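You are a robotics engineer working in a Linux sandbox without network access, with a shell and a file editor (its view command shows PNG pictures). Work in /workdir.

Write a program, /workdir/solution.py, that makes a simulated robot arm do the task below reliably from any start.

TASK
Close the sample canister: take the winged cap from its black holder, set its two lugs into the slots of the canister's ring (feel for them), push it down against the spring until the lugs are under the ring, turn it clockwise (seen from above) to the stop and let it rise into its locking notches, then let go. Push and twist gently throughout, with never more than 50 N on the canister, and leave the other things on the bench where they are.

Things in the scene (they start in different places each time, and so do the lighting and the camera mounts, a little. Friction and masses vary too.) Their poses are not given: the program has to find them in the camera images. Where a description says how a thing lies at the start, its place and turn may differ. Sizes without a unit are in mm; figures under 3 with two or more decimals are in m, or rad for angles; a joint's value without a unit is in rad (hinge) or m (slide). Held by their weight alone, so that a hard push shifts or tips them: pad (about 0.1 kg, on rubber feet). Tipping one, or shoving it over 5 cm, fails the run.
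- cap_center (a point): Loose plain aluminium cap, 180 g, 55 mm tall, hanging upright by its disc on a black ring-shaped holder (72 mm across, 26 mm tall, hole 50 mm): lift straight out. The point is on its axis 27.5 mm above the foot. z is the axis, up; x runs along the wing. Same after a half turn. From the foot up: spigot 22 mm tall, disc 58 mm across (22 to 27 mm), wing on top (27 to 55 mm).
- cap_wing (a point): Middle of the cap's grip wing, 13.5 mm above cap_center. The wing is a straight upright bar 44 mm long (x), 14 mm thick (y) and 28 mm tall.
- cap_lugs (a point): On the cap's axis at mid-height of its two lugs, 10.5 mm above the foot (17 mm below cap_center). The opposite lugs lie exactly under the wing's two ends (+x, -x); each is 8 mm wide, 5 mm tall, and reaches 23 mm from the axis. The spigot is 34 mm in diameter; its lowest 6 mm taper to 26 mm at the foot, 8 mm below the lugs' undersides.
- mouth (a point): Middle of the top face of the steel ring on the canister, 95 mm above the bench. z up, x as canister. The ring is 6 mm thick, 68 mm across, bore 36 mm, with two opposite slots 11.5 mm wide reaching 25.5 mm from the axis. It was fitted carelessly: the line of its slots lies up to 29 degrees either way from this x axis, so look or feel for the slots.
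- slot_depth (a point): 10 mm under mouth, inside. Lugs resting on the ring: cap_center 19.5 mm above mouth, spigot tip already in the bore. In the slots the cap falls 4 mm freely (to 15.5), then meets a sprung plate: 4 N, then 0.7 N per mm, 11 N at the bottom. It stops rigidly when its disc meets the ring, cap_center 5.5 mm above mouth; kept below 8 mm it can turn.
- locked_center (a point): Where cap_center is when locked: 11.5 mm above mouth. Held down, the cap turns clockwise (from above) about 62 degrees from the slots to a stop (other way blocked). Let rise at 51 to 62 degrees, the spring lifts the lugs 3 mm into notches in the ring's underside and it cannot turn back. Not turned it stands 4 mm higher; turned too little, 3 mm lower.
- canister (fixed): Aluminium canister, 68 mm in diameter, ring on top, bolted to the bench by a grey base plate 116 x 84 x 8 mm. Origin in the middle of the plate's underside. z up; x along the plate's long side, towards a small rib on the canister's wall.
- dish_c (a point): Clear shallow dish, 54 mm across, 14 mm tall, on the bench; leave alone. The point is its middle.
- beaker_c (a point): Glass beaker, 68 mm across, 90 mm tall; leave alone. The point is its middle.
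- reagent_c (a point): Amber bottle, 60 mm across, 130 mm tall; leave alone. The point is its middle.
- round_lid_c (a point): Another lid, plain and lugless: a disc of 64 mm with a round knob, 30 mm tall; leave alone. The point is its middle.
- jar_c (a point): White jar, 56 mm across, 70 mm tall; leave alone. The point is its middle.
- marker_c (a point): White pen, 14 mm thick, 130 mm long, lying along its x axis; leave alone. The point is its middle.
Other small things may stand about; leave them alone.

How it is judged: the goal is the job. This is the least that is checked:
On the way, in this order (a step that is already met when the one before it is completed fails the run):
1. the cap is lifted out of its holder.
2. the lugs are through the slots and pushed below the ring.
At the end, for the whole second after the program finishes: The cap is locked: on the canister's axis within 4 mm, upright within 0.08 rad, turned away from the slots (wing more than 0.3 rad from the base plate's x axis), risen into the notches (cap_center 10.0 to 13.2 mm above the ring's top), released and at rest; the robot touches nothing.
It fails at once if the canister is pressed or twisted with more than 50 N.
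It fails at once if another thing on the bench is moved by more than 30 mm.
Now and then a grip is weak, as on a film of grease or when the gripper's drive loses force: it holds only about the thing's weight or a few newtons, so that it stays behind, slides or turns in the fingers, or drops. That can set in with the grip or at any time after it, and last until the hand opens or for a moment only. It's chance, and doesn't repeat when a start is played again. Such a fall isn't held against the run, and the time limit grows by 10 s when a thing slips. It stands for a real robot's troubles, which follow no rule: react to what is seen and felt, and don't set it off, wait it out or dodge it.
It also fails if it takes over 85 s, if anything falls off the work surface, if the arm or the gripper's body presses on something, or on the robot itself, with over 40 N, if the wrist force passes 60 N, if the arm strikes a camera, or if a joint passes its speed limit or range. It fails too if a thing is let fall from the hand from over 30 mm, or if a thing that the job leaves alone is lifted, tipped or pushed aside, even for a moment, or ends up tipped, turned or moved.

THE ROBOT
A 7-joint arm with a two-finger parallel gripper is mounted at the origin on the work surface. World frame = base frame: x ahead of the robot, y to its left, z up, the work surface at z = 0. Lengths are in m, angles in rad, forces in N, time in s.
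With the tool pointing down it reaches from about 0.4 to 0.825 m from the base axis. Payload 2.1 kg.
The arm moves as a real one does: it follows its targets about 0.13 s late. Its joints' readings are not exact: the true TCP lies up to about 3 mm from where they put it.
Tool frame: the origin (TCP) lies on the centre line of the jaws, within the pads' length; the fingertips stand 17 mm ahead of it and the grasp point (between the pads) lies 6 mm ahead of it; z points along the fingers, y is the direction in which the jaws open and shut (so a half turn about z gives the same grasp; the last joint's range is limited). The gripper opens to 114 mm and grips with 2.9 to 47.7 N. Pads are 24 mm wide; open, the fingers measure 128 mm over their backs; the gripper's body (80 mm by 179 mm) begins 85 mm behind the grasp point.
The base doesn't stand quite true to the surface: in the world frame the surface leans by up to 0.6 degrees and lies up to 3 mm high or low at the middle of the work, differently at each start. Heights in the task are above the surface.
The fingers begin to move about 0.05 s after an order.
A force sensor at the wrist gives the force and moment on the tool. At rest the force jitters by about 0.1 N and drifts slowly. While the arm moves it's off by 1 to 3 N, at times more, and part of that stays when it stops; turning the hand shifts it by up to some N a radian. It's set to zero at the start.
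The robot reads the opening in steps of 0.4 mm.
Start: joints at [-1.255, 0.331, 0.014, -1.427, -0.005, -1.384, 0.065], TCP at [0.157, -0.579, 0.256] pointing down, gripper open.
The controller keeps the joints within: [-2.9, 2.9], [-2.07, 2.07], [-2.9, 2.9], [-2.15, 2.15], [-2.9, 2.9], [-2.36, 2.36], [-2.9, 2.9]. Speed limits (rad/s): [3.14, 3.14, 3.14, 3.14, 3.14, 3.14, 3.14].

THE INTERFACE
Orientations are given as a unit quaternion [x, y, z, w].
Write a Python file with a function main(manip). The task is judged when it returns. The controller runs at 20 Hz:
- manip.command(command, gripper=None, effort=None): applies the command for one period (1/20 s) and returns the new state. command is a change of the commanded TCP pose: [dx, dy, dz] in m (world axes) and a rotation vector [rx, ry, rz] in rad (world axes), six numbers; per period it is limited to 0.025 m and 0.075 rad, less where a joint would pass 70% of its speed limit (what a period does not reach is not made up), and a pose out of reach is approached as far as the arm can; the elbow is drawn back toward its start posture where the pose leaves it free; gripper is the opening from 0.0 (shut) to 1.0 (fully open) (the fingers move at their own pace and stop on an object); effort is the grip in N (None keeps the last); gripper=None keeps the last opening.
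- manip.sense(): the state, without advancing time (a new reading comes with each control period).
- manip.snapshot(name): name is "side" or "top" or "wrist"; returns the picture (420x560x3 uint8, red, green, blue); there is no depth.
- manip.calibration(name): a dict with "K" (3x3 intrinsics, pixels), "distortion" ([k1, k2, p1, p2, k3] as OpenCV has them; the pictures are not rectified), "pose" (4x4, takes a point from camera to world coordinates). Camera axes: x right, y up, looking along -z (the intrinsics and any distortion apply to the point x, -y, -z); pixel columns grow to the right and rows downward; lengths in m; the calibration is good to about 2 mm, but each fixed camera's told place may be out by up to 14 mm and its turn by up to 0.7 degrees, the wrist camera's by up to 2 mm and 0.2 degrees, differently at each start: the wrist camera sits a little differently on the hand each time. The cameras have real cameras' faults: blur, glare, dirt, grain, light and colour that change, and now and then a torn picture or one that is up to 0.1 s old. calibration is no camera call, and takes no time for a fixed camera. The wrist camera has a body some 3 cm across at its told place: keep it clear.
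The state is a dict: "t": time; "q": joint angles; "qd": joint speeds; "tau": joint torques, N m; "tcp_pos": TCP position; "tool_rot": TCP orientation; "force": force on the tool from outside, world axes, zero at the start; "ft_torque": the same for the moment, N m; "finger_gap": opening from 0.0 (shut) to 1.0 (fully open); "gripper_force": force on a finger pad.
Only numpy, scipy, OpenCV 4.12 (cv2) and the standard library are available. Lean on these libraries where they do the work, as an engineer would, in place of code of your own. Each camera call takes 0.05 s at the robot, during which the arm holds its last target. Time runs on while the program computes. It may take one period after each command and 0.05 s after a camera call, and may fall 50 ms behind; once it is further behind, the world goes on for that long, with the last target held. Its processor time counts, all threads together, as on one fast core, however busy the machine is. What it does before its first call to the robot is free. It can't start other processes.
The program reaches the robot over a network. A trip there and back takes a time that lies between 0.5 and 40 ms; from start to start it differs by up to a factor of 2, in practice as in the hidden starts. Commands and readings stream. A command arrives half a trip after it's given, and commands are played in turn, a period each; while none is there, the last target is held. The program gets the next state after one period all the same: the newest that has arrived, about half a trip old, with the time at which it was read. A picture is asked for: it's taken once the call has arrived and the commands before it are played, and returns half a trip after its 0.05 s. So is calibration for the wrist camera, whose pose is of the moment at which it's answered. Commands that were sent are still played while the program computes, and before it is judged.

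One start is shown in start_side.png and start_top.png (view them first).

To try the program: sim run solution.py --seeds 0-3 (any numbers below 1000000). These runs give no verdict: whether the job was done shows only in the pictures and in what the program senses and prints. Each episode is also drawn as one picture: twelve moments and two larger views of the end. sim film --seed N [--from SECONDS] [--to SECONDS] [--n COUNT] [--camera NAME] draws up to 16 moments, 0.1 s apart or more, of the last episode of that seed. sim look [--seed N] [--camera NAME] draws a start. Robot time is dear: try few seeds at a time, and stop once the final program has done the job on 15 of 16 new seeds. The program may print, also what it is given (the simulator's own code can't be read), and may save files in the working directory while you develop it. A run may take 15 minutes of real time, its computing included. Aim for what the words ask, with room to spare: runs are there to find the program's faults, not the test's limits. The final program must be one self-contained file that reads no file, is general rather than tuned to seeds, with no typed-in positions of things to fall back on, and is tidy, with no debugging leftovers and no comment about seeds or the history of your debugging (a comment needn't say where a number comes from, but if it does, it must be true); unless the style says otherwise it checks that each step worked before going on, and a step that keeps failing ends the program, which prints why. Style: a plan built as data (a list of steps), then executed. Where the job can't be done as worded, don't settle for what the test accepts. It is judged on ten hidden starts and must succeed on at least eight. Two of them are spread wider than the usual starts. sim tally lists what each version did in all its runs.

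View /workdir/start_side.png

View /workdir/start_top.png

```bash
cd /workdir; ls -la; sim --help; sim run --help; sim look --help; sim film --help; python3 -V; nproc
```

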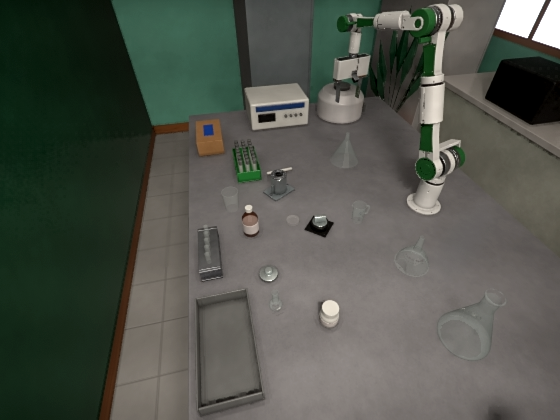

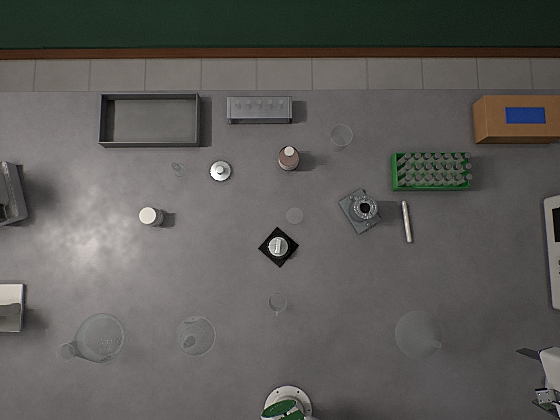

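```text
total 576
drwxr-xr-x  3 agent agent   4096 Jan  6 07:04 .
drwxr-xr-x 23 root  root    4096 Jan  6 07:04 ..
drwxr-xr-x  2 agent agent   4096 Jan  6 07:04 pics
-rw-r--r--  1 agent agent 253543 Jan  1  1970 start_side.png
-rw-r--r--  1 agent agent 323095 Jan  1  1970 start_top.png
usage: sim [-h] {run,look,film,tally} ...

positional arguments:
  {run,look,film,tally}

options:
  -h, --help            show this help message and exit
usage: sim run [-h] [--seeds SEEDS] [--film] program

positional arguments:
  program

options:
  -h, --help     show this help message and exit
  --seeds SEEDS
  --film
usage: sim look [-h] [--seed SEED] [--camera CAMERA]

options:
  -h, --help       show this help message and exit
  --seed SEED
  --camera CAMERA
usage: sim film [-h] [--seed SEED] [--from START] [--to STOP] [--n N]
                [--camera CAMERA]

options:
  -h, --help       show this help message and exit
  --seed SEED
  --from START
  --to STOP
  --n N
  --camera CAMERA
Python 3.13.15
4
```

```bash
cd /workdir; for s in 1 2 3; do sim look --seed $s --camera top; done; sim look --seed 1 --camera wrist; ls pics
cat > probe.py <<'E'
import numpy as np, cv2
np.set_printoptions(precision=4,suppress=True)
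def main(m):
    print(m.sense())
    for n in ("top","side","wrist"):
        print(n,m.calibration(n))
E
sim run probe.py --seeds 0
```

```text
picture: /workdir/pics/look_1.png
picture: /workdir/pics/look_2.png
picture: /workdir/pics/look_3.png
picture: /workdir/pics/look_4.png
look_1.png
look_2.png
look_3.png
look_4.png
seed 0: ran (1.3 s)
  peaks (forces smoothed over 0.04 s; joint_speed as a share of its limit): {'wrist_N': 0.16, 'joint_speed': 0.0}
  printed:
    {'t': 0.0, 'q': array([-1.2557,  0.3347,  0.0173, -1.4315, -0.    , -1.3804,  0.0661]), 'qd': array([-0.0036,  0.0025, -0.0021, -0.0036,  0.0039,  0.0072,  0.0019]), 'tau': array([ -0.0309, -19.0441,  -0.9322,  10.0699,  -0.4338,  -0.0136,
             0.0225]), 'tcp_pos': array([ 0.1596, -0.578 ,  0.2509]), 'tool_rot': array([ 0.7944, -0.6073, -0.0005, -0.0037]), 'force': array([0., 0., 0.]), 'ft_torque': array([-0.0015, -0.001 , -0.0023]), 'gripper_force': 0.0, 'finger_gap': 1.0014091949973578}
    top {'K': array([[404.2675,   0.    , 282.6967],
           [  0.    , 404.39  , 211.3608],
           [  0.    ,   0.    ,   1.    ]]), 'distortion': array([ 0.0059, -0.0444, -0.0001, -0.0001,  0.03  ]), 'pose': array([[-0.013 ,  0.9889, -0.148 ,  0.4266],
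           [-0.9999, -0.0135, -0.0024, -0.0012],
           [-0.0043,  0.148 ,  0.989 ,  1.2232],
           [ 0.    ,  0.    ,  0.    ,  1.    ]])}
    side {'K': array([[304.7567,   0.    , 287.935 ],
           [  0.    , 304.7567, 209.0858],
           [  0.    ,   0.    ,   1.    ]]), 'distortion': array([0., 0., 0., 0., 0.]), 'pose': array([[-0.9744, -0.1368,  0.1786,  0.795 ],
           [ 0.2237, -0.6732,  0.7048,  0.808 ],
           [ 0.0238,  0.7267,  0.6866,  0.8676],
           [ 0.    ,  0.    ,  0.    ,  1.    ]])}
    wrist {'K': array([[388.4125,   0.    , 283.1575],
           [  0.    , 388.4125, 218.0137],
           [  0.    ,   0.    ,   1.    ]]), 'distortion': array([0.1572, 0.    , 0.    , 0.    , 0.    ]), 'pose': array([[-0.9647,  0.2576,  0.0543,  0.1592],
           [-0.2632, -0.9393, -0.2201, -0.6475],
           [-0.0056, -0.2267,  0.974 ,  0.4141],
           [ 0.    ,  0.    ,  0.    ,  1.    ]])}
1 run
```

View /workdir/pics/look_1.png

View /workdir/pics/look_2.png

View /workdir/pics/look_3.png

View /workdir/pics/look_4.png

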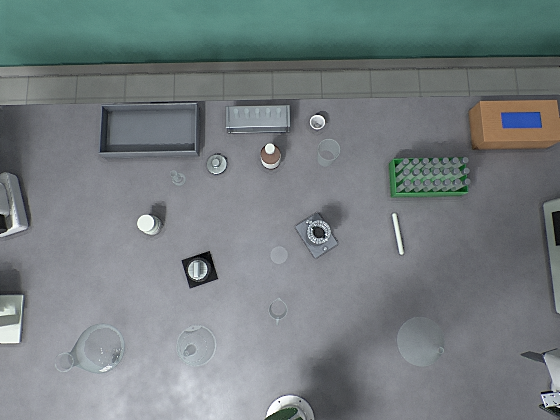

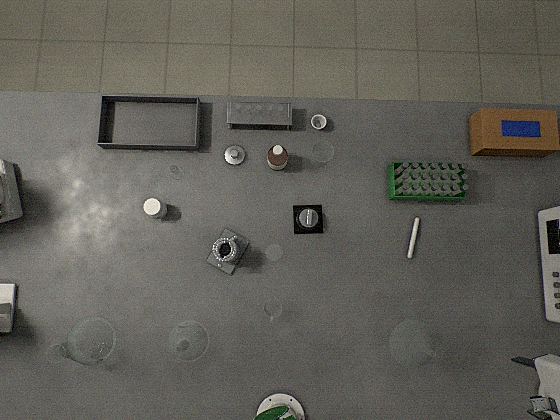

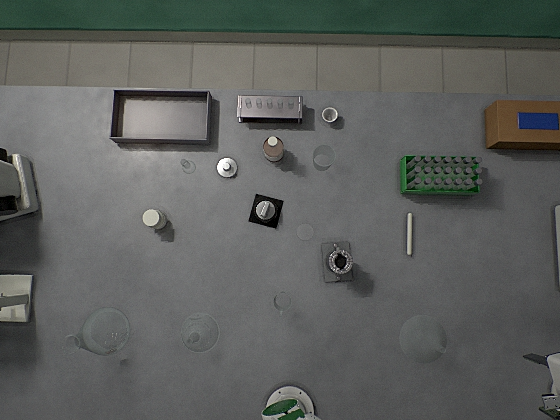

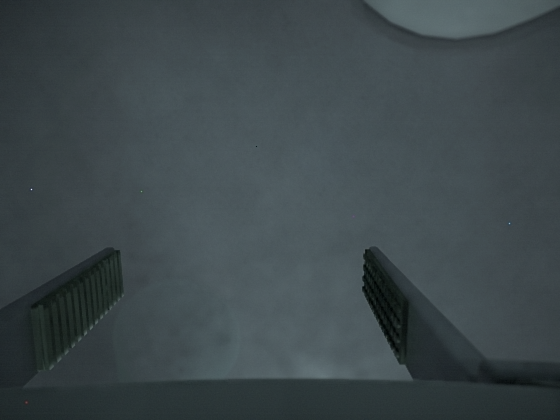

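```bash
cd /workdir; mkdir -p data; cat > z.py <<'E'
import cv2,numpy as np
P=[("start_top.png",(278,246),(362,210)),("pics/look_1.png",(199,269),(317,233)),("pics/look_2.png",(308,218),(227,250)),("pics/look_3.png",(266,210),(338,261))]
rows=[[],[]]
for f,a,b in P:
    im=cv2.imread(f)
    for r,(x,y) in zip(rows,(a,b)): r.append(cv2.resize(im[y-35:y+35,x-35:x+35],None,fx=5,fy=5,interpolation=cv2.INTER_CUBIC))
cv2.imwrite("z.png",np.vstack([np.hstack(r) for r in rows]))
E
python3 z.py; python3 -c "import matplotlib, scipy; print(scipy.__version__)"; sim tally
```

View /workdir/z.png

```text
version 1, probe.py: 1 runs, on seeds 0; peak wrist force 0 N, highest fall 0 mm, largest shift of a thing to be left alone 0 mm
The program as it stands hasn't run.
Traceback (most recent call last):
  File "<string>", line 1, in <module>
    import matplotlib, scipy; print(scipy.__version__)
    ^^^^^^^^^^^^^^^^^^^^^^^^
ModuleNotFoundError: No module named 'matplotlib'
```

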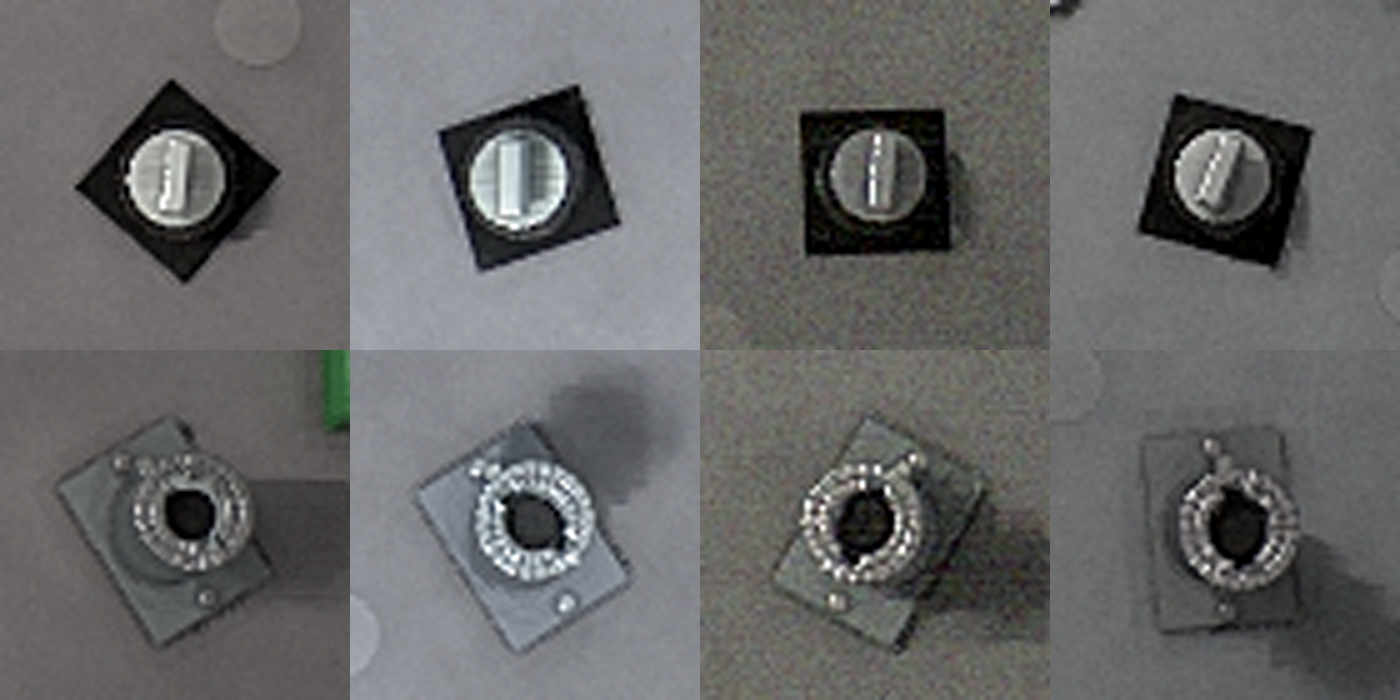

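```bash
cd /workdir; time for s in $(seq 10 57); do f=$(sim look --seed $s --camera top | awk '{print $2}'); cp $f data/top_$s.png; done
cat > z.py <<'E'
import cv2,numpy as np
ims=[cv2.imread(f"data/top_{s}.png")[110:330,110:450] for s in range(10,34)]
cv2.imwrite("z.png",np.vstack([np.hstack(ims[i:i+4]) for i in range(0,24,4)]))
E
python3 z.py
```

View /workdir/z.png

```text

real	2m28.175s
user	0m1.442s
sys	0m0.353s
```

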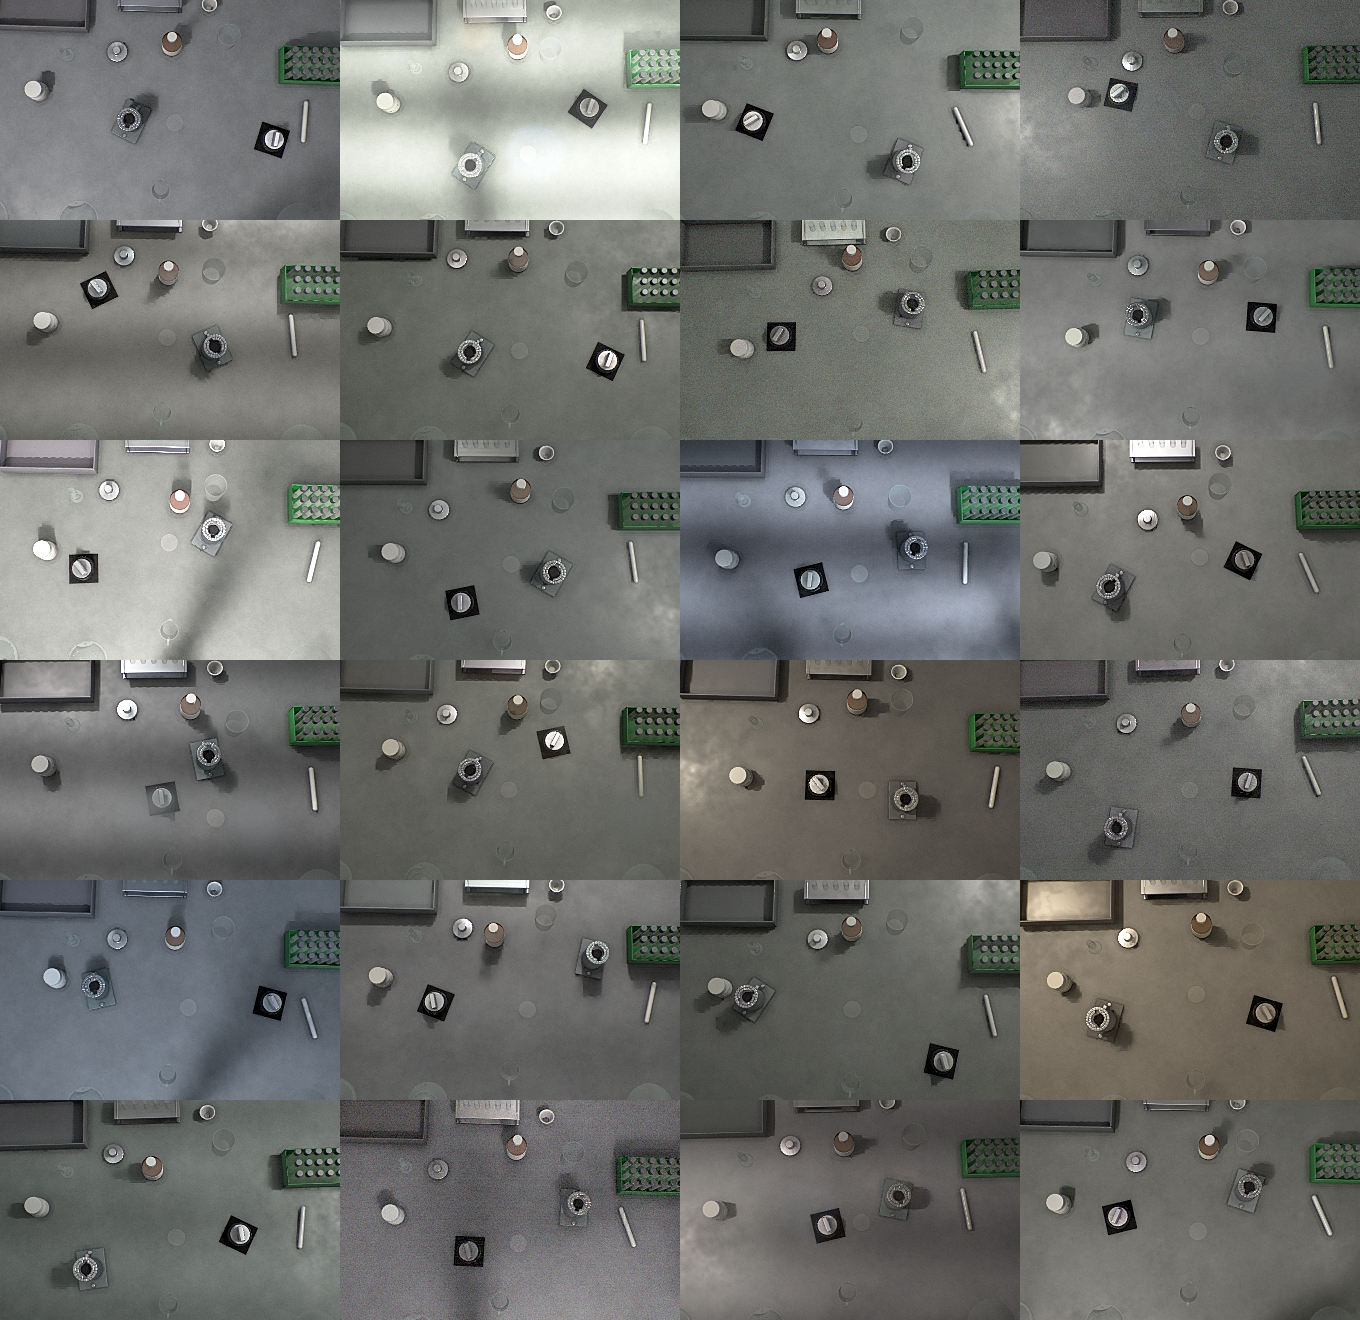

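```bash
cd /workdir; cat > vis.py <<'E'
import cv2,numpy as np
from scipy import ndimage
def project(cal, pts):
    T=np.asarray(cal["pose"]); p=(np.asarray(pts,float)-T[:3,3])@T[:3,:3]
    x,y=p[...,0]/-p[...,2],p[...,1]/p[...,2]
    k1,k2,p1,p2,k3=cal["distortion"]; K=np.asarray(cal["K"]); r2=x*x+y*y
    g=1+r2*(k1+r2*(k2+r2*k3))
    return np.stack([K[0,0]*(x*g+2*p1*x*y+p2*(r2+2*x*x))+K[0,2],K[1,1]*(y*g+p1*(r2+2*y*y)+2*p2*x*y)+K[1,2]],-1)
def plan_view(img,cal,xs,ys,z):
    X,Y=np.meshgrid(xs,ys)
    uv=project(cal,np.dstack([X,Y,np.full_like(X,z)])).astype(np.float32)
    return cv2.remap(img,uv[...,0],uv[...,1],cv2.INTER_LINEAR,borderMode=cv2.BORDER_REPLICATE)
def gray(im): return np.log(im.astype(np.float32).mean(2)+12)
def rings(bands,step):
    n=int(bands[-1][0]/step); r=np.hypot(*np.mgrid[-n:n+1,-n:n+1])*step
    t=np.select([r<=b[0] for b in bands],[b[1] for b in bands],bands[-1][1]).astype(np.float32)
    return cv2.GaussianBlur(t,(0,0),0.8),(r<=bands[-1][0]).astype(np.float32)
def coarse(img,cal,z,bands,step=0.002):
    xs=np.arange(0.28,0.92,step); ys=np.arange(-0.56,0.56,step)
    v=cv2.GaussianBlur(plan_view(gray(img),cal,xs,ys,z),(0,0),1.0)
    t,m=rings(bands,step); n=len(t)//2
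    t=(t-(t*m).sum()/m.sum())*m; t/=np.sqrt((t*t).sum()*m.sum()); m=m/m.sum()
    f=lambda a,k:cv2.filter2D(a,-1,k)
    s=f(v,t)/np.sqrt(np.maximum(f(v*v,m)-f(v,m)**2,0)+0.05**2)
    pk=np.argwhere(s==ndimage.maximum_filter(s,25)); pk=sorted(pk,key=lambda p:-s[tuple(p)])[:3]
    return [(s[i,j],xs[j],ys[i]) for i,j in pk]
E
cat > t1.py <<'E'
from vis import *
cal=dict(K=np.array([[404.27,0,282.7],[0,404.39,211.36],[0,0,1]]),distortion=[0.0059,-0.0444,0,0,0.03],pose=np.array([[-0.013,0.9889,-0.148,0.4266],[-0.9999,-0.0135,-0.0024,-0.0012],[-0.0043,0.148,0.989,1.2232],[0,0,0,1]]))
for s in range(10,58):
    im=cv2.imread(f"data/top_{s}.png")
    a=coarse(im,cal,0.035,[(0.029,1),(0.044,0),(0.062,0.5)])
    a2=coarse(im,cal,0.035,[(0.029,1),(0.044,0),(0.052,0.2),(0.075,0.7)])
    b=coarse(im,cal,0.095,[(0.018,0),(0.034,1),(0.044,0.65)])
    print(s,*[" ".join("%.2f(%.2f,%.2f)"%c for c in x[:2])+" |" for x in (a,a2,b)])
E
python3 t1.py
```

```text
10 0.78(0.49,-0.29) 0.68(0.76,0.17) | 0.84(0.49,-0.29) 0.59(0.76,0.17) | 0.81(0.55,0.13) 0.59(0.78,-0.56) |
11 0.69(0.58,-0.22) 0.65(0.61,0.38) | 0.77(0.58,-0.22) 0.56(0.61,0.38) | 0.89(0.42,0.12) 0.47(0.57,-0.17) |
12 0.78(0.55,0.30) 0.70(0.76,0.17) | 0.84(0.55,0.30) 0.57(0.76,0.17) | 0.84(0.43,-0.15) 0.53(0.92,0.27) |
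13 0.74(0.63,0.22) 0.60(0.73,0.19) | 0.79(0.63,0.22) 0.41(0.63,0.35) | 0.88(0.48,-0.09) 0.48(0.64,0.17) |
14 0.72(0.71,0.23) 0.64(0.81,0.15) | 0.80(0.71,0.23) 0.41(0.61,0.39) | 0.81(0.53,-0.12) 0.63(0.85,-0.09) |
15 0.76(0.49,-0.27) 0.72(0.80,0.17) | 0.82(0.49,-0.27) 0.54(0.60,0.40) | 0.84(0.51,0.12) 0.54(0.85,-0.11) |
16 0.72(0.57,0.22) 0.72(0.53,0.33) | 0.81(0.57,0.22) 0.56(0.53,0.33) | 0.77(0.65,-0.17) 0.58(0.89,0.25) |
17 0.74(0.62,-0.21) 0.54(0.78,0.17) | 0.82(0.62,-0.21) 0.48(0.92,-0.03) | 0.75(0.62,0.16) 0.51(0.83,0.50) |
18 0.71(0.76,0.19) 0.70(0.53,0.27) | 0.79(0.53,0.27) 0.54(0.76,0.19) | 0.84(0.63,-0.11) 0.59(0.84,0.49) |
19 0.80(0.71,0.22) 0.80(0.43,0.15) | 0.86(0.43,0.15) 0.65(0.71,0.22) | 0.80(0.51,-0.11) 0.54(0.83,-0.00) |
20 0.77(0.49,0.13) 0.71(0.56,0.38) | 0.83(0.49,0.13) 0.59(0.56,0.38) | 0.84(0.57,-0.17) 0.50(0.51,0.15) |
21 0.67(0.55,-0.15) 0.64(0.68,0.14) | 0.78(0.55,-0.15) 0.54(0.68,0.14) | 0.81(0.47,0.24) 0.63(0.82,-0.10) |
22 0.75(0.77,0.14) 0.65(0.50,0.04) | 0.68(0.50,0.04) 0.57(0.77,0.14) | 0.80(0.61,-0.10) 0.60(0.84,-0.14) |
23 0.79(0.67,-0.12) 0.73(0.75,0.20) | 0.81(0.67,-0.12) 0.56(0.75,0.20) | 0.83(0.57,0.12) 0.60(0.85,-0.10) |
24 0.78(0.54,0.10) 0.72(0.75,0.14) | 0.84(0.54,0.10) 0.58(0.75,0.14) | 0.88(0.49,-0.14) 0.50(0.50,0.07) |
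25 0.74(0.54,-0.16) 0.63(0.59,0.40) | 0.81(0.54,-0.16) 0.52(0.73,0.20) | 0.86(0.42,0.22) 0.62(0.85,-0.08) |
26 0.75(0.54,-0.29) 0.74(0.74,0.17) | 0.82(0.54,-0.29) 0.59(0.74,0.17) | 0.83(0.58,0.22) 0.52(0.83,0.50) |
27 0.76(0.55,0.23) 0.64(0.77,0.15) | 0.82(0.55,0.23) 0.52(0.77,0.15) | 0.81(0.68,-0.24) 0.68(0.84,-0.12) |
28 0.73(0.37,-0.25) 0.72(0.74,0.11) | 0.80(0.37,-0.25) 0.49(0.60,0.40) | 0.83(0.56,0.30) 0.50(0.35,-0.20) |
29 0.75(0.51,-0.21) 0.61(0.74,0.20) | 0.84(0.51,-0.21) 0.38(0.84,0.56) | 0.83(0.49,0.27) 0.60(0.85,-0.15) |
30 0.72(0.51,-0.19) 0.66(0.75,0.18) | 0.81(0.51,-0.19) 0.47(0.75,0.18) | 0.89(0.41,0.24) 0.57(0.85,-0.07) |
31 0.76(0.46,0.13) 0.73(0.71,0.23) | 0.84(0.46,0.13) 0.61(0.71,0.23) | 0.86(0.59,-0.18) 0.55(0.81,0.52) |
32 0.77(0.54,0.08) 0.68(0.78,0.19) | 0.83(0.54,0.08) 0.46(0.78,0.19) | 0.81(0.61,-0.13) 0.51(0.51,0.04) |
33 0.76(0.73,0.17) 0.75(0.56,0.22) | 0.83(0.56,0.22) 0.62(0.73,0.17) | 0.85(0.64,-0.16) 0.54(0.59,0.19) |
34 0.74(0.55,-0.16) 0.73(0.75,0.18) | 0.80(0.55,-0.16) 0.57(0.75,0.18) | 0.85(0.46,0.22) 0.65(0.83,-0.09) |
35 0.78(0.57,0.13) 0.76(0.73,0.22) | 0.84(0.57,0.13) 0.55(0.56,0.35) | 0.86(0.52,-0.17) 0.56(0.80,0.51) |
36 0.73(0.62,-0.22) 0.68(0.79,0.18) | 0.80(0.62,-0.22) 0.46(0.60,0.44) | 0.85(0.40,0.28) 0.64(0.84,-0.09) |
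37 0.75(0.52,0.06) 0.71(0.72,0.19) | 0.82(0.52,0.06) 0.56(0.72,0.19) | 0.84(0.47,-0.20) 0.51(0.52,0.02) |
38 0.69(0.50,-0.30) 0.63(0.58,0.39) | 0.77(0.50,-0.30) 0.51(0.58,0.39) | 0.85(0.57,0.23) 0.61(0.85,-0.11) |
39 0.78(0.75,0.18) 0.77(0.48,0.26) | 0.84(0.48,0.26) 0.60(0.75,0.18) | 0.71(0.56,-0.04) 0.54(0.84,-0.08) |
40 0.71(0.55,0.13) 0.63(0.70,0.15) | 0.80(0.55,0.13) 0.54(0.70,0.15) | 0.84(0.48,-0.21) 0.50(0.79,0.49) |
41 0.79(0.65,-0.09) 0.71(0.78,0.19) | 0.81(0.65,-0.09) 0.53(0.78,0.19) | 0.77(0.62,0.17) 0.57(0.85,-0.11) |
42 0.67(0.78,0.18) 0.67(0.61,-0.16) | 0.75(0.61,-0.16) 0.55(0.78,0.18) | 0.81(0.57,0.11) 0.65(0.84,-0.09) |
43 0.77(0.55,-0.33) 0.76(0.77,0.19) | 0.84(0.55,-0.33) 0.54(0.77,0.19) | 0.80(0.57,0.04) 0.51(0.83,0.52) |
44 0.72(0.56,-0.16) 0.62(0.74,0.16) | 0.81(0.56,-0.16) 0.47(0.74,0.16) | 0.78(0.41,0.26) 0.56(0.84,-0.13) |
45 0.76(0.58,-0.17) 0.64(0.75,0.17) | 0.83(0.58,-0.17) 0.52(0.75,0.17) | 0.88(0.52,0.06) 0.55(0.82,0.50) |
46 0.76(0.70,-0.21) 0.63(0.64,0.37) | 0.83(0.70,-0.21) 0.52(0.64,0.37) | 0.80(0.60,0.18) 0.55(0.86,-0.02) |
47 0.78(0.58,-0.12) 0.70(0.76,0.18) | 0.84(0.58,-0.12) 0.46(0.76,0.18) | 0.73(0.65,0.24) 0.48(0.53,-0.11) |
48 0.76(0.45,-0.17) 0.61(0.77,0.15) | 0.84(0.45,-0.17) 0.52(0.92,-0.03) | 0.76(0.63,0.27) 0.54(0.86,-0.17) |
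49 0.78(0.57,-0.36) 0.73(0.71,0.16) | 0.83(0.57,-0.36) 0.58(0.71,0.16) | 0.79(0.58,0.18) 0.65(0.84,-0.14) |
50 0.77(0.42,-0.15) 0.71(0.74,0.13) | 0.83(0.42,-0.15) 0.47(0.58,0.39) | 0.86(0.61,0.11) 0.52(0.44,-0.11) |
51 0.69(0.54,0.17) 0.57(0.68,0.16) | 0.78(0.54,0.17) 0.50(0.68,0.16) | 0.80(0.52,-0.28) 0.51(0.57,0.13) |
52 0.74(0.49,0.19) 0.66(0.58,0.40) | 0.82(0.49,0.19) 0.54(0.76,0.17) | 0.83(0.57,-0.11) 0.55(0.83,0.00) |
53 0.82(0.78,0.22) 0.79(0.60,0.21) | 0.86(0.59,0.21) 0.62(0.78,0.22) | 0.72(0.57,-0.26) 0.56(0.87,-0.06) |
54 0.72(0.55,0.10) 0.64(0.76,0.17) | 0.80(0.55,0.10) 0.56(0.76,0.17) | 0.81(0.41,-0.29) 0.51(0.82,0.52) |
55 0.69(0.55,0.29) 0.64(0.75,0.13) | 0.79(0.55,0.29) 0.56(0.75,0.13) | 0.80(0.56,-0.21) 0.59(0.78,-0.56) |
56 0.75(0.56,-0.10) 0.62(0.71,0.19) | 0.82(0.56,-0.10) 0.44(0.58,0.41) | 0.82(0.58,0.19) 0.52(0.80,0.52) |
57 0.77(0.52,-0.32) 0.68(0.76,0.12) | 0.83(0.52,-0.32) 0.59(0.76,0.12) | 0.85(0.58,0.08) 0.51(0.85,0.13) |
```

```bash
cd /workdir; cat > mk.sh <<'E'
cat vis.py $1 > run_$1
E
cat > g1.py <<'E'
import pickle,time
from scipy.spatial.transform import Rotation as Rot
np.set_printoptions(precision=4,suppress=True,linewidth=200)
def down(yaw): return Rot.from_euler("z",yaw)*Rot.from_euler("x",np.pi)
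class A:
    def __init__(s,m):
        s.m=m; s.s=m.sense(); s.p=np.array(s.s["tcp_pos"]); s.R=Rot.from_quat(s.s["tool_rot"])
    def step(s,p,R,**k):
        s.s=s.m.command(np.r_[p-s.p,(R*s.R.inv()).as_rotvec()],**k); s.p=np.array(p); s.R=R
    def move(s,p,yaw,v=0.3,w=1.0):
        p=np.array(p);p0=s.p.copy();R0=s.R; rv=(down(yaw)*R0.inv()).as_rotvec()
        n=int(max(np.linalg.norm(p-p0)/v,np.linalg.norm(rv)/w,0.3)*1.5*20)+1
        for i in range(1,n+1):
            u=i/n;u=u*u*(3-2*u); s.step(p0+(p-p0)*u,Rot.from_rotvec(rv*u)*R0)
        for i in range(8): s.step(s.p,s.R)
        print("t %.1f"%s.s["t"],"err mm",(s.s["tcp_pos"]-p)*1e3,(Rot.from_quat(s.s["tool_rot"])*s.R.inv()).as_rotvec(),"F",s.s["force"],"q",s.s["q"])
def main(m):
    a=A(m); im=m.snapshot("top"); cal=m.calibration("top")
    cap=np.array(coarse(im,cal,0.035,[(0.029,1),(0.044,0),(0.052,0.2),(0.075,0.7)])[0][1:])
    can=np.array(coarse(im,cal,0.095,[(0.018,0),(0.034,1),(0.044,0.65)])[0][1:])
    D=dict(top=(im,cal),cap=cap,can=can,views=[])
    a.move([0.45,-0.3,0.27],-0.4)
    for nm,c,z in (("can",can,0.17),("cap",cap,0.13)):
        a.move([*c,0.22],0)
        for dx,dy,yaw in ((-0.06,-0.018,0),(0,0,0),(-0.02,0.0,0.9),(-0.02,0.0,-0.9)):
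            o=down(yaw).apply([dx,dy,0])
            a.move([c[0]+o[0],c[1]+o[1],max(z,0.16)],yaw)
            D["views"].append((nm,m.snapshot("wrist"),m.calibration("wrist"),m.sense()))
        a.move([*c,0.22],0)
    pickle.dump(D,open("data/g1_%d.pkl"%(abs(cap[0]*1000)*1000+abs(cap[1])*1000),"wb"))
E
sh mk.sh g1.py; sim run run_g1.py --seeds 10-12; ls data/*.pkl
```

```text
seed 10: ran (26.37 s, 0.11 s of it while the program computed)
  peaks (forces smoothed over 0.04 s; joint_speed as a share of its limit): {'wrist_N': 1.5, 'joint_speed': 0.33}
  printed:
    t 2.6 err mm [-2.1259 -2.5754  2.1227] [-0.007  -0.002  -0.0009] F [ 0.0975 -0.5612  0.1402] q [-0.6998  0.1704  0.2075 -1.592  -0.0409 -1.3778 -0.0867]
    t 5.2 err mm [-1.7208 -4.6482  2.1452] [-0.0063 -0.0046 -0.0055] F [-0.4511 -0.3968 -0.257 ] q [ 0.0609  0.1641  0.2827 -1.7152 -0.0556 -1.2669  0.362 ]
    t 6.1 err mm [-2.0543 -2.1103  2.3836] [-0.0056 -0.0039 -0.0005] F [ 0.0992 -0.847  -0.2398] q [ 0.2077  0.1071  0.1935 -1.8983 -0.03   -1.1369  0.4131]
    t 7.1 err mm [-2.3746  1.0532  2.205 ] [-0.0032 -0.0052  0.0055] F [ 0.3087  0.3303 -0.4131] q [ 0.2146  0.2216  0.1182 -1.7612 -0.0334 -1.1567  0.3378]
    t 8.9 err mm [-1.6097 -2.229   2.1459] [ 0.0004 -0.0066  0.0005] F [ 0.2693 -0.5355 -0.0184] q [ 0.2037  0.1928  0.0935 -1.7972 -0.0213 -1.1461 -0.5963]
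    t 12.0 err mm [-2.2929 -1.9615  2.1472] [-0.0068  0.0016 -0.0013] F [ 0.0104 -0.1744 -0.2198] q [ 0.4428  0.2455 -0.1139 -1.7399  0.0237 -1.1615  1.2242]
    t 13.8 err mm [-1.7222 -2.2403  1.7082] [-0.0054 -0.004   0.0015] F [ 0.3702 -0.9284 -0.243 ] q [ 0.3197  0.2046 -0.0115 -1.6682 -0.0042 -1.2667  0.3083]
    t 16.4 err mm [-1.1812 -2.0624  1.6213] [-0.0048 -0.004   0.0005] F [ 0.3147 -0.479   0.0697] q [-0.3526  0.293  -0.1967 -1.5699  0.0569 -1.2786 -0.5578]
    t 17.3 err mm [-2.2202 -2.6977  2.4329] [-0.0047 -0.0038 -0.0015] F [ 0.031  -0.785  -0.1266] q [-0.3783  0.2146 -0.1844 -1.8063  0.0412 -1.1188 -0.5748]
    t 18.3 err mm [-1.7243 -1.8808  2.1767] [-0.0055 -0.0054 -0.    ] F [ 0.1217 -0.6996 -0.1763] q [-0.4147  0.3195 -0.1185 -1.6682  0.0385 -1.1488 -0.5428]
    t 20.1 err mm [-2.2974 -2.9805  2.1349] [ 0.001  -0.0059 -0.0013] F [ 0.511  -0.4685 -0.3578] q [-0.5627  0.296   0.0139 -1.6904 -0.0001 -1.1506 -1.448 ]
    t 23.3 err mm [-1.5445 -1.6833  1.7638] [-0.0067  0.0017 -0.0006] F [-0.128  -0.6063 -0.0712] q [-0.3513  0.2967 -0.1722 -1.7049  0.0478 -1.1428  0.3648]
    t 25.1 err mm [-2.2934 -2.0276  1.6078] [-0.0045 -0.0035  0.0014] F [-0.1256 -0.5736 -0.4506] q [-0.4988  0.2583 -0.0145 -1.601   0.0015 -1.277  -0.5146]
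seed 11: ran (26.22 s, 0.1 s of it while the program computed)
  peaks (forces smoothed over 0.04 s; joint_speed as a share of its limit): {'wrist_N': 1.54, 'joint_speed': 0.33}
  printed:
    t 2.6 err mm [-2.3057 -1.1932  4.4498] [-0.0031 -0.004  -0.0025] F [ 0.3349 -0.127   0.2464] q [-0.701   0.1679  0.208  -1.5894 -0.036  -1.383  -0.0868]
    t 5.3 err mm [-2.1094 -1.2871  4.3451] [-0.001  -0.0048 -0.0031] F [ 0.4972  0.1964 -0.0038] q [ 0.1348 -0.0686  0.2993 -1.9552  0.0182 -1.2481  0.4309]
    t 6.2 err mm [-1.4111 -1.6264  5.2112] [ 0.0005 -0.0068 -0.0042] F [0.3762 0.5142 0.3663] q [ 0.3499 -0.1159  0.1917 -2.1159  0.0209 -1.1335  0.5359]
    t 7.2 err mm [-1.6369 -1.4717  4.4859] [-0.0002 -0.0058 -0.0047] F [0.1043 0.3589 0.1557] q [ 0.3678  0.0054  0.0743 -2.0024 -0.0034 -1.1287  0.4483]
    t 9.0 err mm [-1.4938 -0.6367  4.6528] [ 0.0034 -0.0043 -0.0005] F [ 0.5314  0.6932 -0.0585] q [ 0.4461 -0.0154 -0.0278 -2.0223  0.001  -1.1294 -0.4817]
    t 12.1 err mm [-2.2408 -0.9127  4.3894] [-0.0045 -0.0022 -0.0038] F [ 0.5053 -0.0508  0.306 ] q [ 0.5531  0.015  -0.0612 -1.9933 -0.0045 -1.1335  1.3976]
    t 13.9 err mm [-2.0632 -0.7     4.1957] [-0.0017 -0.0046  0.001 ] F [ 0.3863  0.5494 -0.1412] q [ 0.5402 -0.0119 -0.0945 -1.901  -0.0048 -1.2491  0.4463]
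    t 16.3 err mm [-1.0533 -0.558   3.7003] [-0.0007 -0.004  -0.0008] F [ 0.8209  0.0012 -0.0621] q [-0.1427  0.3835 -0.1958 -1.4457  0.076  -1.3158 -0.3427]
    t 17.2 err mm [-1.4726 -0.2269  4.7593] [-0.001  -0.005  -0.0006] F [ 0.686  -0.4528 -0.1604] q [-0.1437  0.2924 -0.172  -1.7025  0.0548 -1.1463 -0.3303]
    t 18.1 err mm [-2.1934 -1.3019  4.5928] [-0.0011 -0.006  -0.0031] F [ 0.4346 -0.031   0.0571] q [-0.2094  0.4012 -0.1051 -1.5482  0.045  -1.1885 -0.3197]
    t 19.9 err mm [-1.6635 -1.1847  4.3912] [ 0.0036 -0.0038 -0.0017] F [ 0.74    0.402  -0.0537] q [-0.3575  0.3666  0.0477 -1.5864 -0.0135 -1.1864 -1.2062]
    t 23.1 err mm [-1.9685 -0.5136  4.075 ] [-0.0044 -0.0017 -0.0028] F [ 0.4049 -0.1393 -0.2479] q [-0.1392  0.3819 -0.1638 -1.5837  0.0618 -1.1784  0.5878]
    t 24.9 err mm [-2.1172 -0.9505  4.1172] [-0.0007 -0.0045 -0.0003] F [ 0.5348  0.0368 -0.431 ] q [-0.3037  0.3409  0.0217 -1.4841 -0.0069 -1.3121 -0.2812]
seed 12: ran (25.29 s, 0.09 s of it while the program computed)
  peaks (forces smoothed over 0.04 s; joint_speed as a share of its limit): {'wrist_N': 1.71, 'joint_speed': 0.34}
  printed:
    t 2.6 err mm [-3.8678 -2.906   4.6001] [-0.0084 -0.0057 -0.0028] F [-0.0375 -0.1292 -0.1581] q [-0.7028  0.1643  0.207  -1.5936 -0.039  -1.3782 -0.0884]
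    t 3.9 err mm [-3.7134 -2.4437  5.0085] [-0.0051 -0.01   -0.0012] F [ 0.1171  0.0337 -0.4574] q [-0.4209 -0.0128  0.1778 -1.9003 -0.0003 -1.2429 -0.2418]
    t 4.8 err mm [-3.5611 -2.9615  4.777 ] [-0.005  -0.0097 -0.0038] F [ 0.1188  0.0367 -0.2833] q [-0.3134 -0.0888  0.0722 -2.0923  0.0043 -1.1273 -0.2394]
    t 5.8 err mm [-3.4562 -2.6716  4.6392] [-0.0056 -0.0096 -0.0026] F [-0.0278  0.174  -0.2013] q [-0.279   0.0489  0.0367 -1.957  -0.0054 -1.1251 -0.2375]
    t 7.6 err mm [-3.0279 -2.8549  4.823 ] [ 0.0035 -0.0098 -0.0026] F [ 0.4507 -0.2457  0.3454] q [-0.2662  0.0479 -0.0275 -1.9572  0.0083 -1.128  -1.1946]
    t 10.8 err mm [-3.7051 -2.4238  4.7146] [-0.0098 -0.0017 -0.0041] F [-0.1385 -0.347   0.0495] q [-0.1287  0.0349 -0.0824 -1.9729 -0.007  -1.1303  0.696 ]
    t 12.6 err mm [-3.8423 -2.1604  4.1747] [-0.005  -0.0076  0.0007] F [-0.0194  0.0876 -0.1306] q [-0.1591  0.0259 -0.0849 -1.8636 -0.0009 -1.2436 -0.2444]
    t 15.3 err mm [-2.2075 -5.2356  4.7594] [-0.006  -0.0092 -0.0078] F [ 0.368  -0.2706 -0.1331] q [ 0.4352  0.3474  0.1901 -1.4722 -0.077  -1.3244  0.6405]
    t 16.2 err mm [-2.2478 -3.9712  4.6795] [-0.0059 -0.0086 -0.0051] F [ 0.5004 -0.3856  0.6377] q [ 0.5555  0.3125  0.1339 -1.6603 -0.0555 -1.169   0.7096]
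    t 17.2 err mm [-4.317  -0.4867  4.7148] [-0.0036 -0.0091  0.0021] F [ 0.3266  0.1877 -0.2891] q [ 0.5151  0.3977  0.0929 -1.5409 -0.0472 -1.1994  0.6157]
    t 19.0 err mm [-3.1016 -2.6097  4.4366] [ 0.0037 -0.009  -0.0023] F [0.5826 0.0483 0.3581] q [ 0.4539  0.3525  0.1456 -1.6048 -0.0564 -1.1787 -0.286 ]
    t 22.2 err mm [-3.4422 -1.9881  4.6391] [-0.0098 -0.0018 -0.003 ] F [-0.1012  0.1174  0.1517] q [ 0.7027  0.4347 -0.1214 -1.5027  0.0447 -1.2113  1.4796]
    t 24.0 err mm [-3.4826 -2.6907  4.0602] [-0.0055 -0.0078 -0.0004] F [-0.0627  0.0403 -0.1306] q [ 0.5441  0.3669  0.0502 -1.448  -0.0277 -1.3237  0.598 ]
seed 10 drawn, picture: /workdir/pics/film_4_10.png
seed 11 drawn, picture: /workdir/pics/film_4_11.png
seed 12 drawn, picture: /workdir/pics/film_4_12.png
3 run
data/g1_468302.pkl
data/g1_538306.pkl
data/g1_566204.pkl
```

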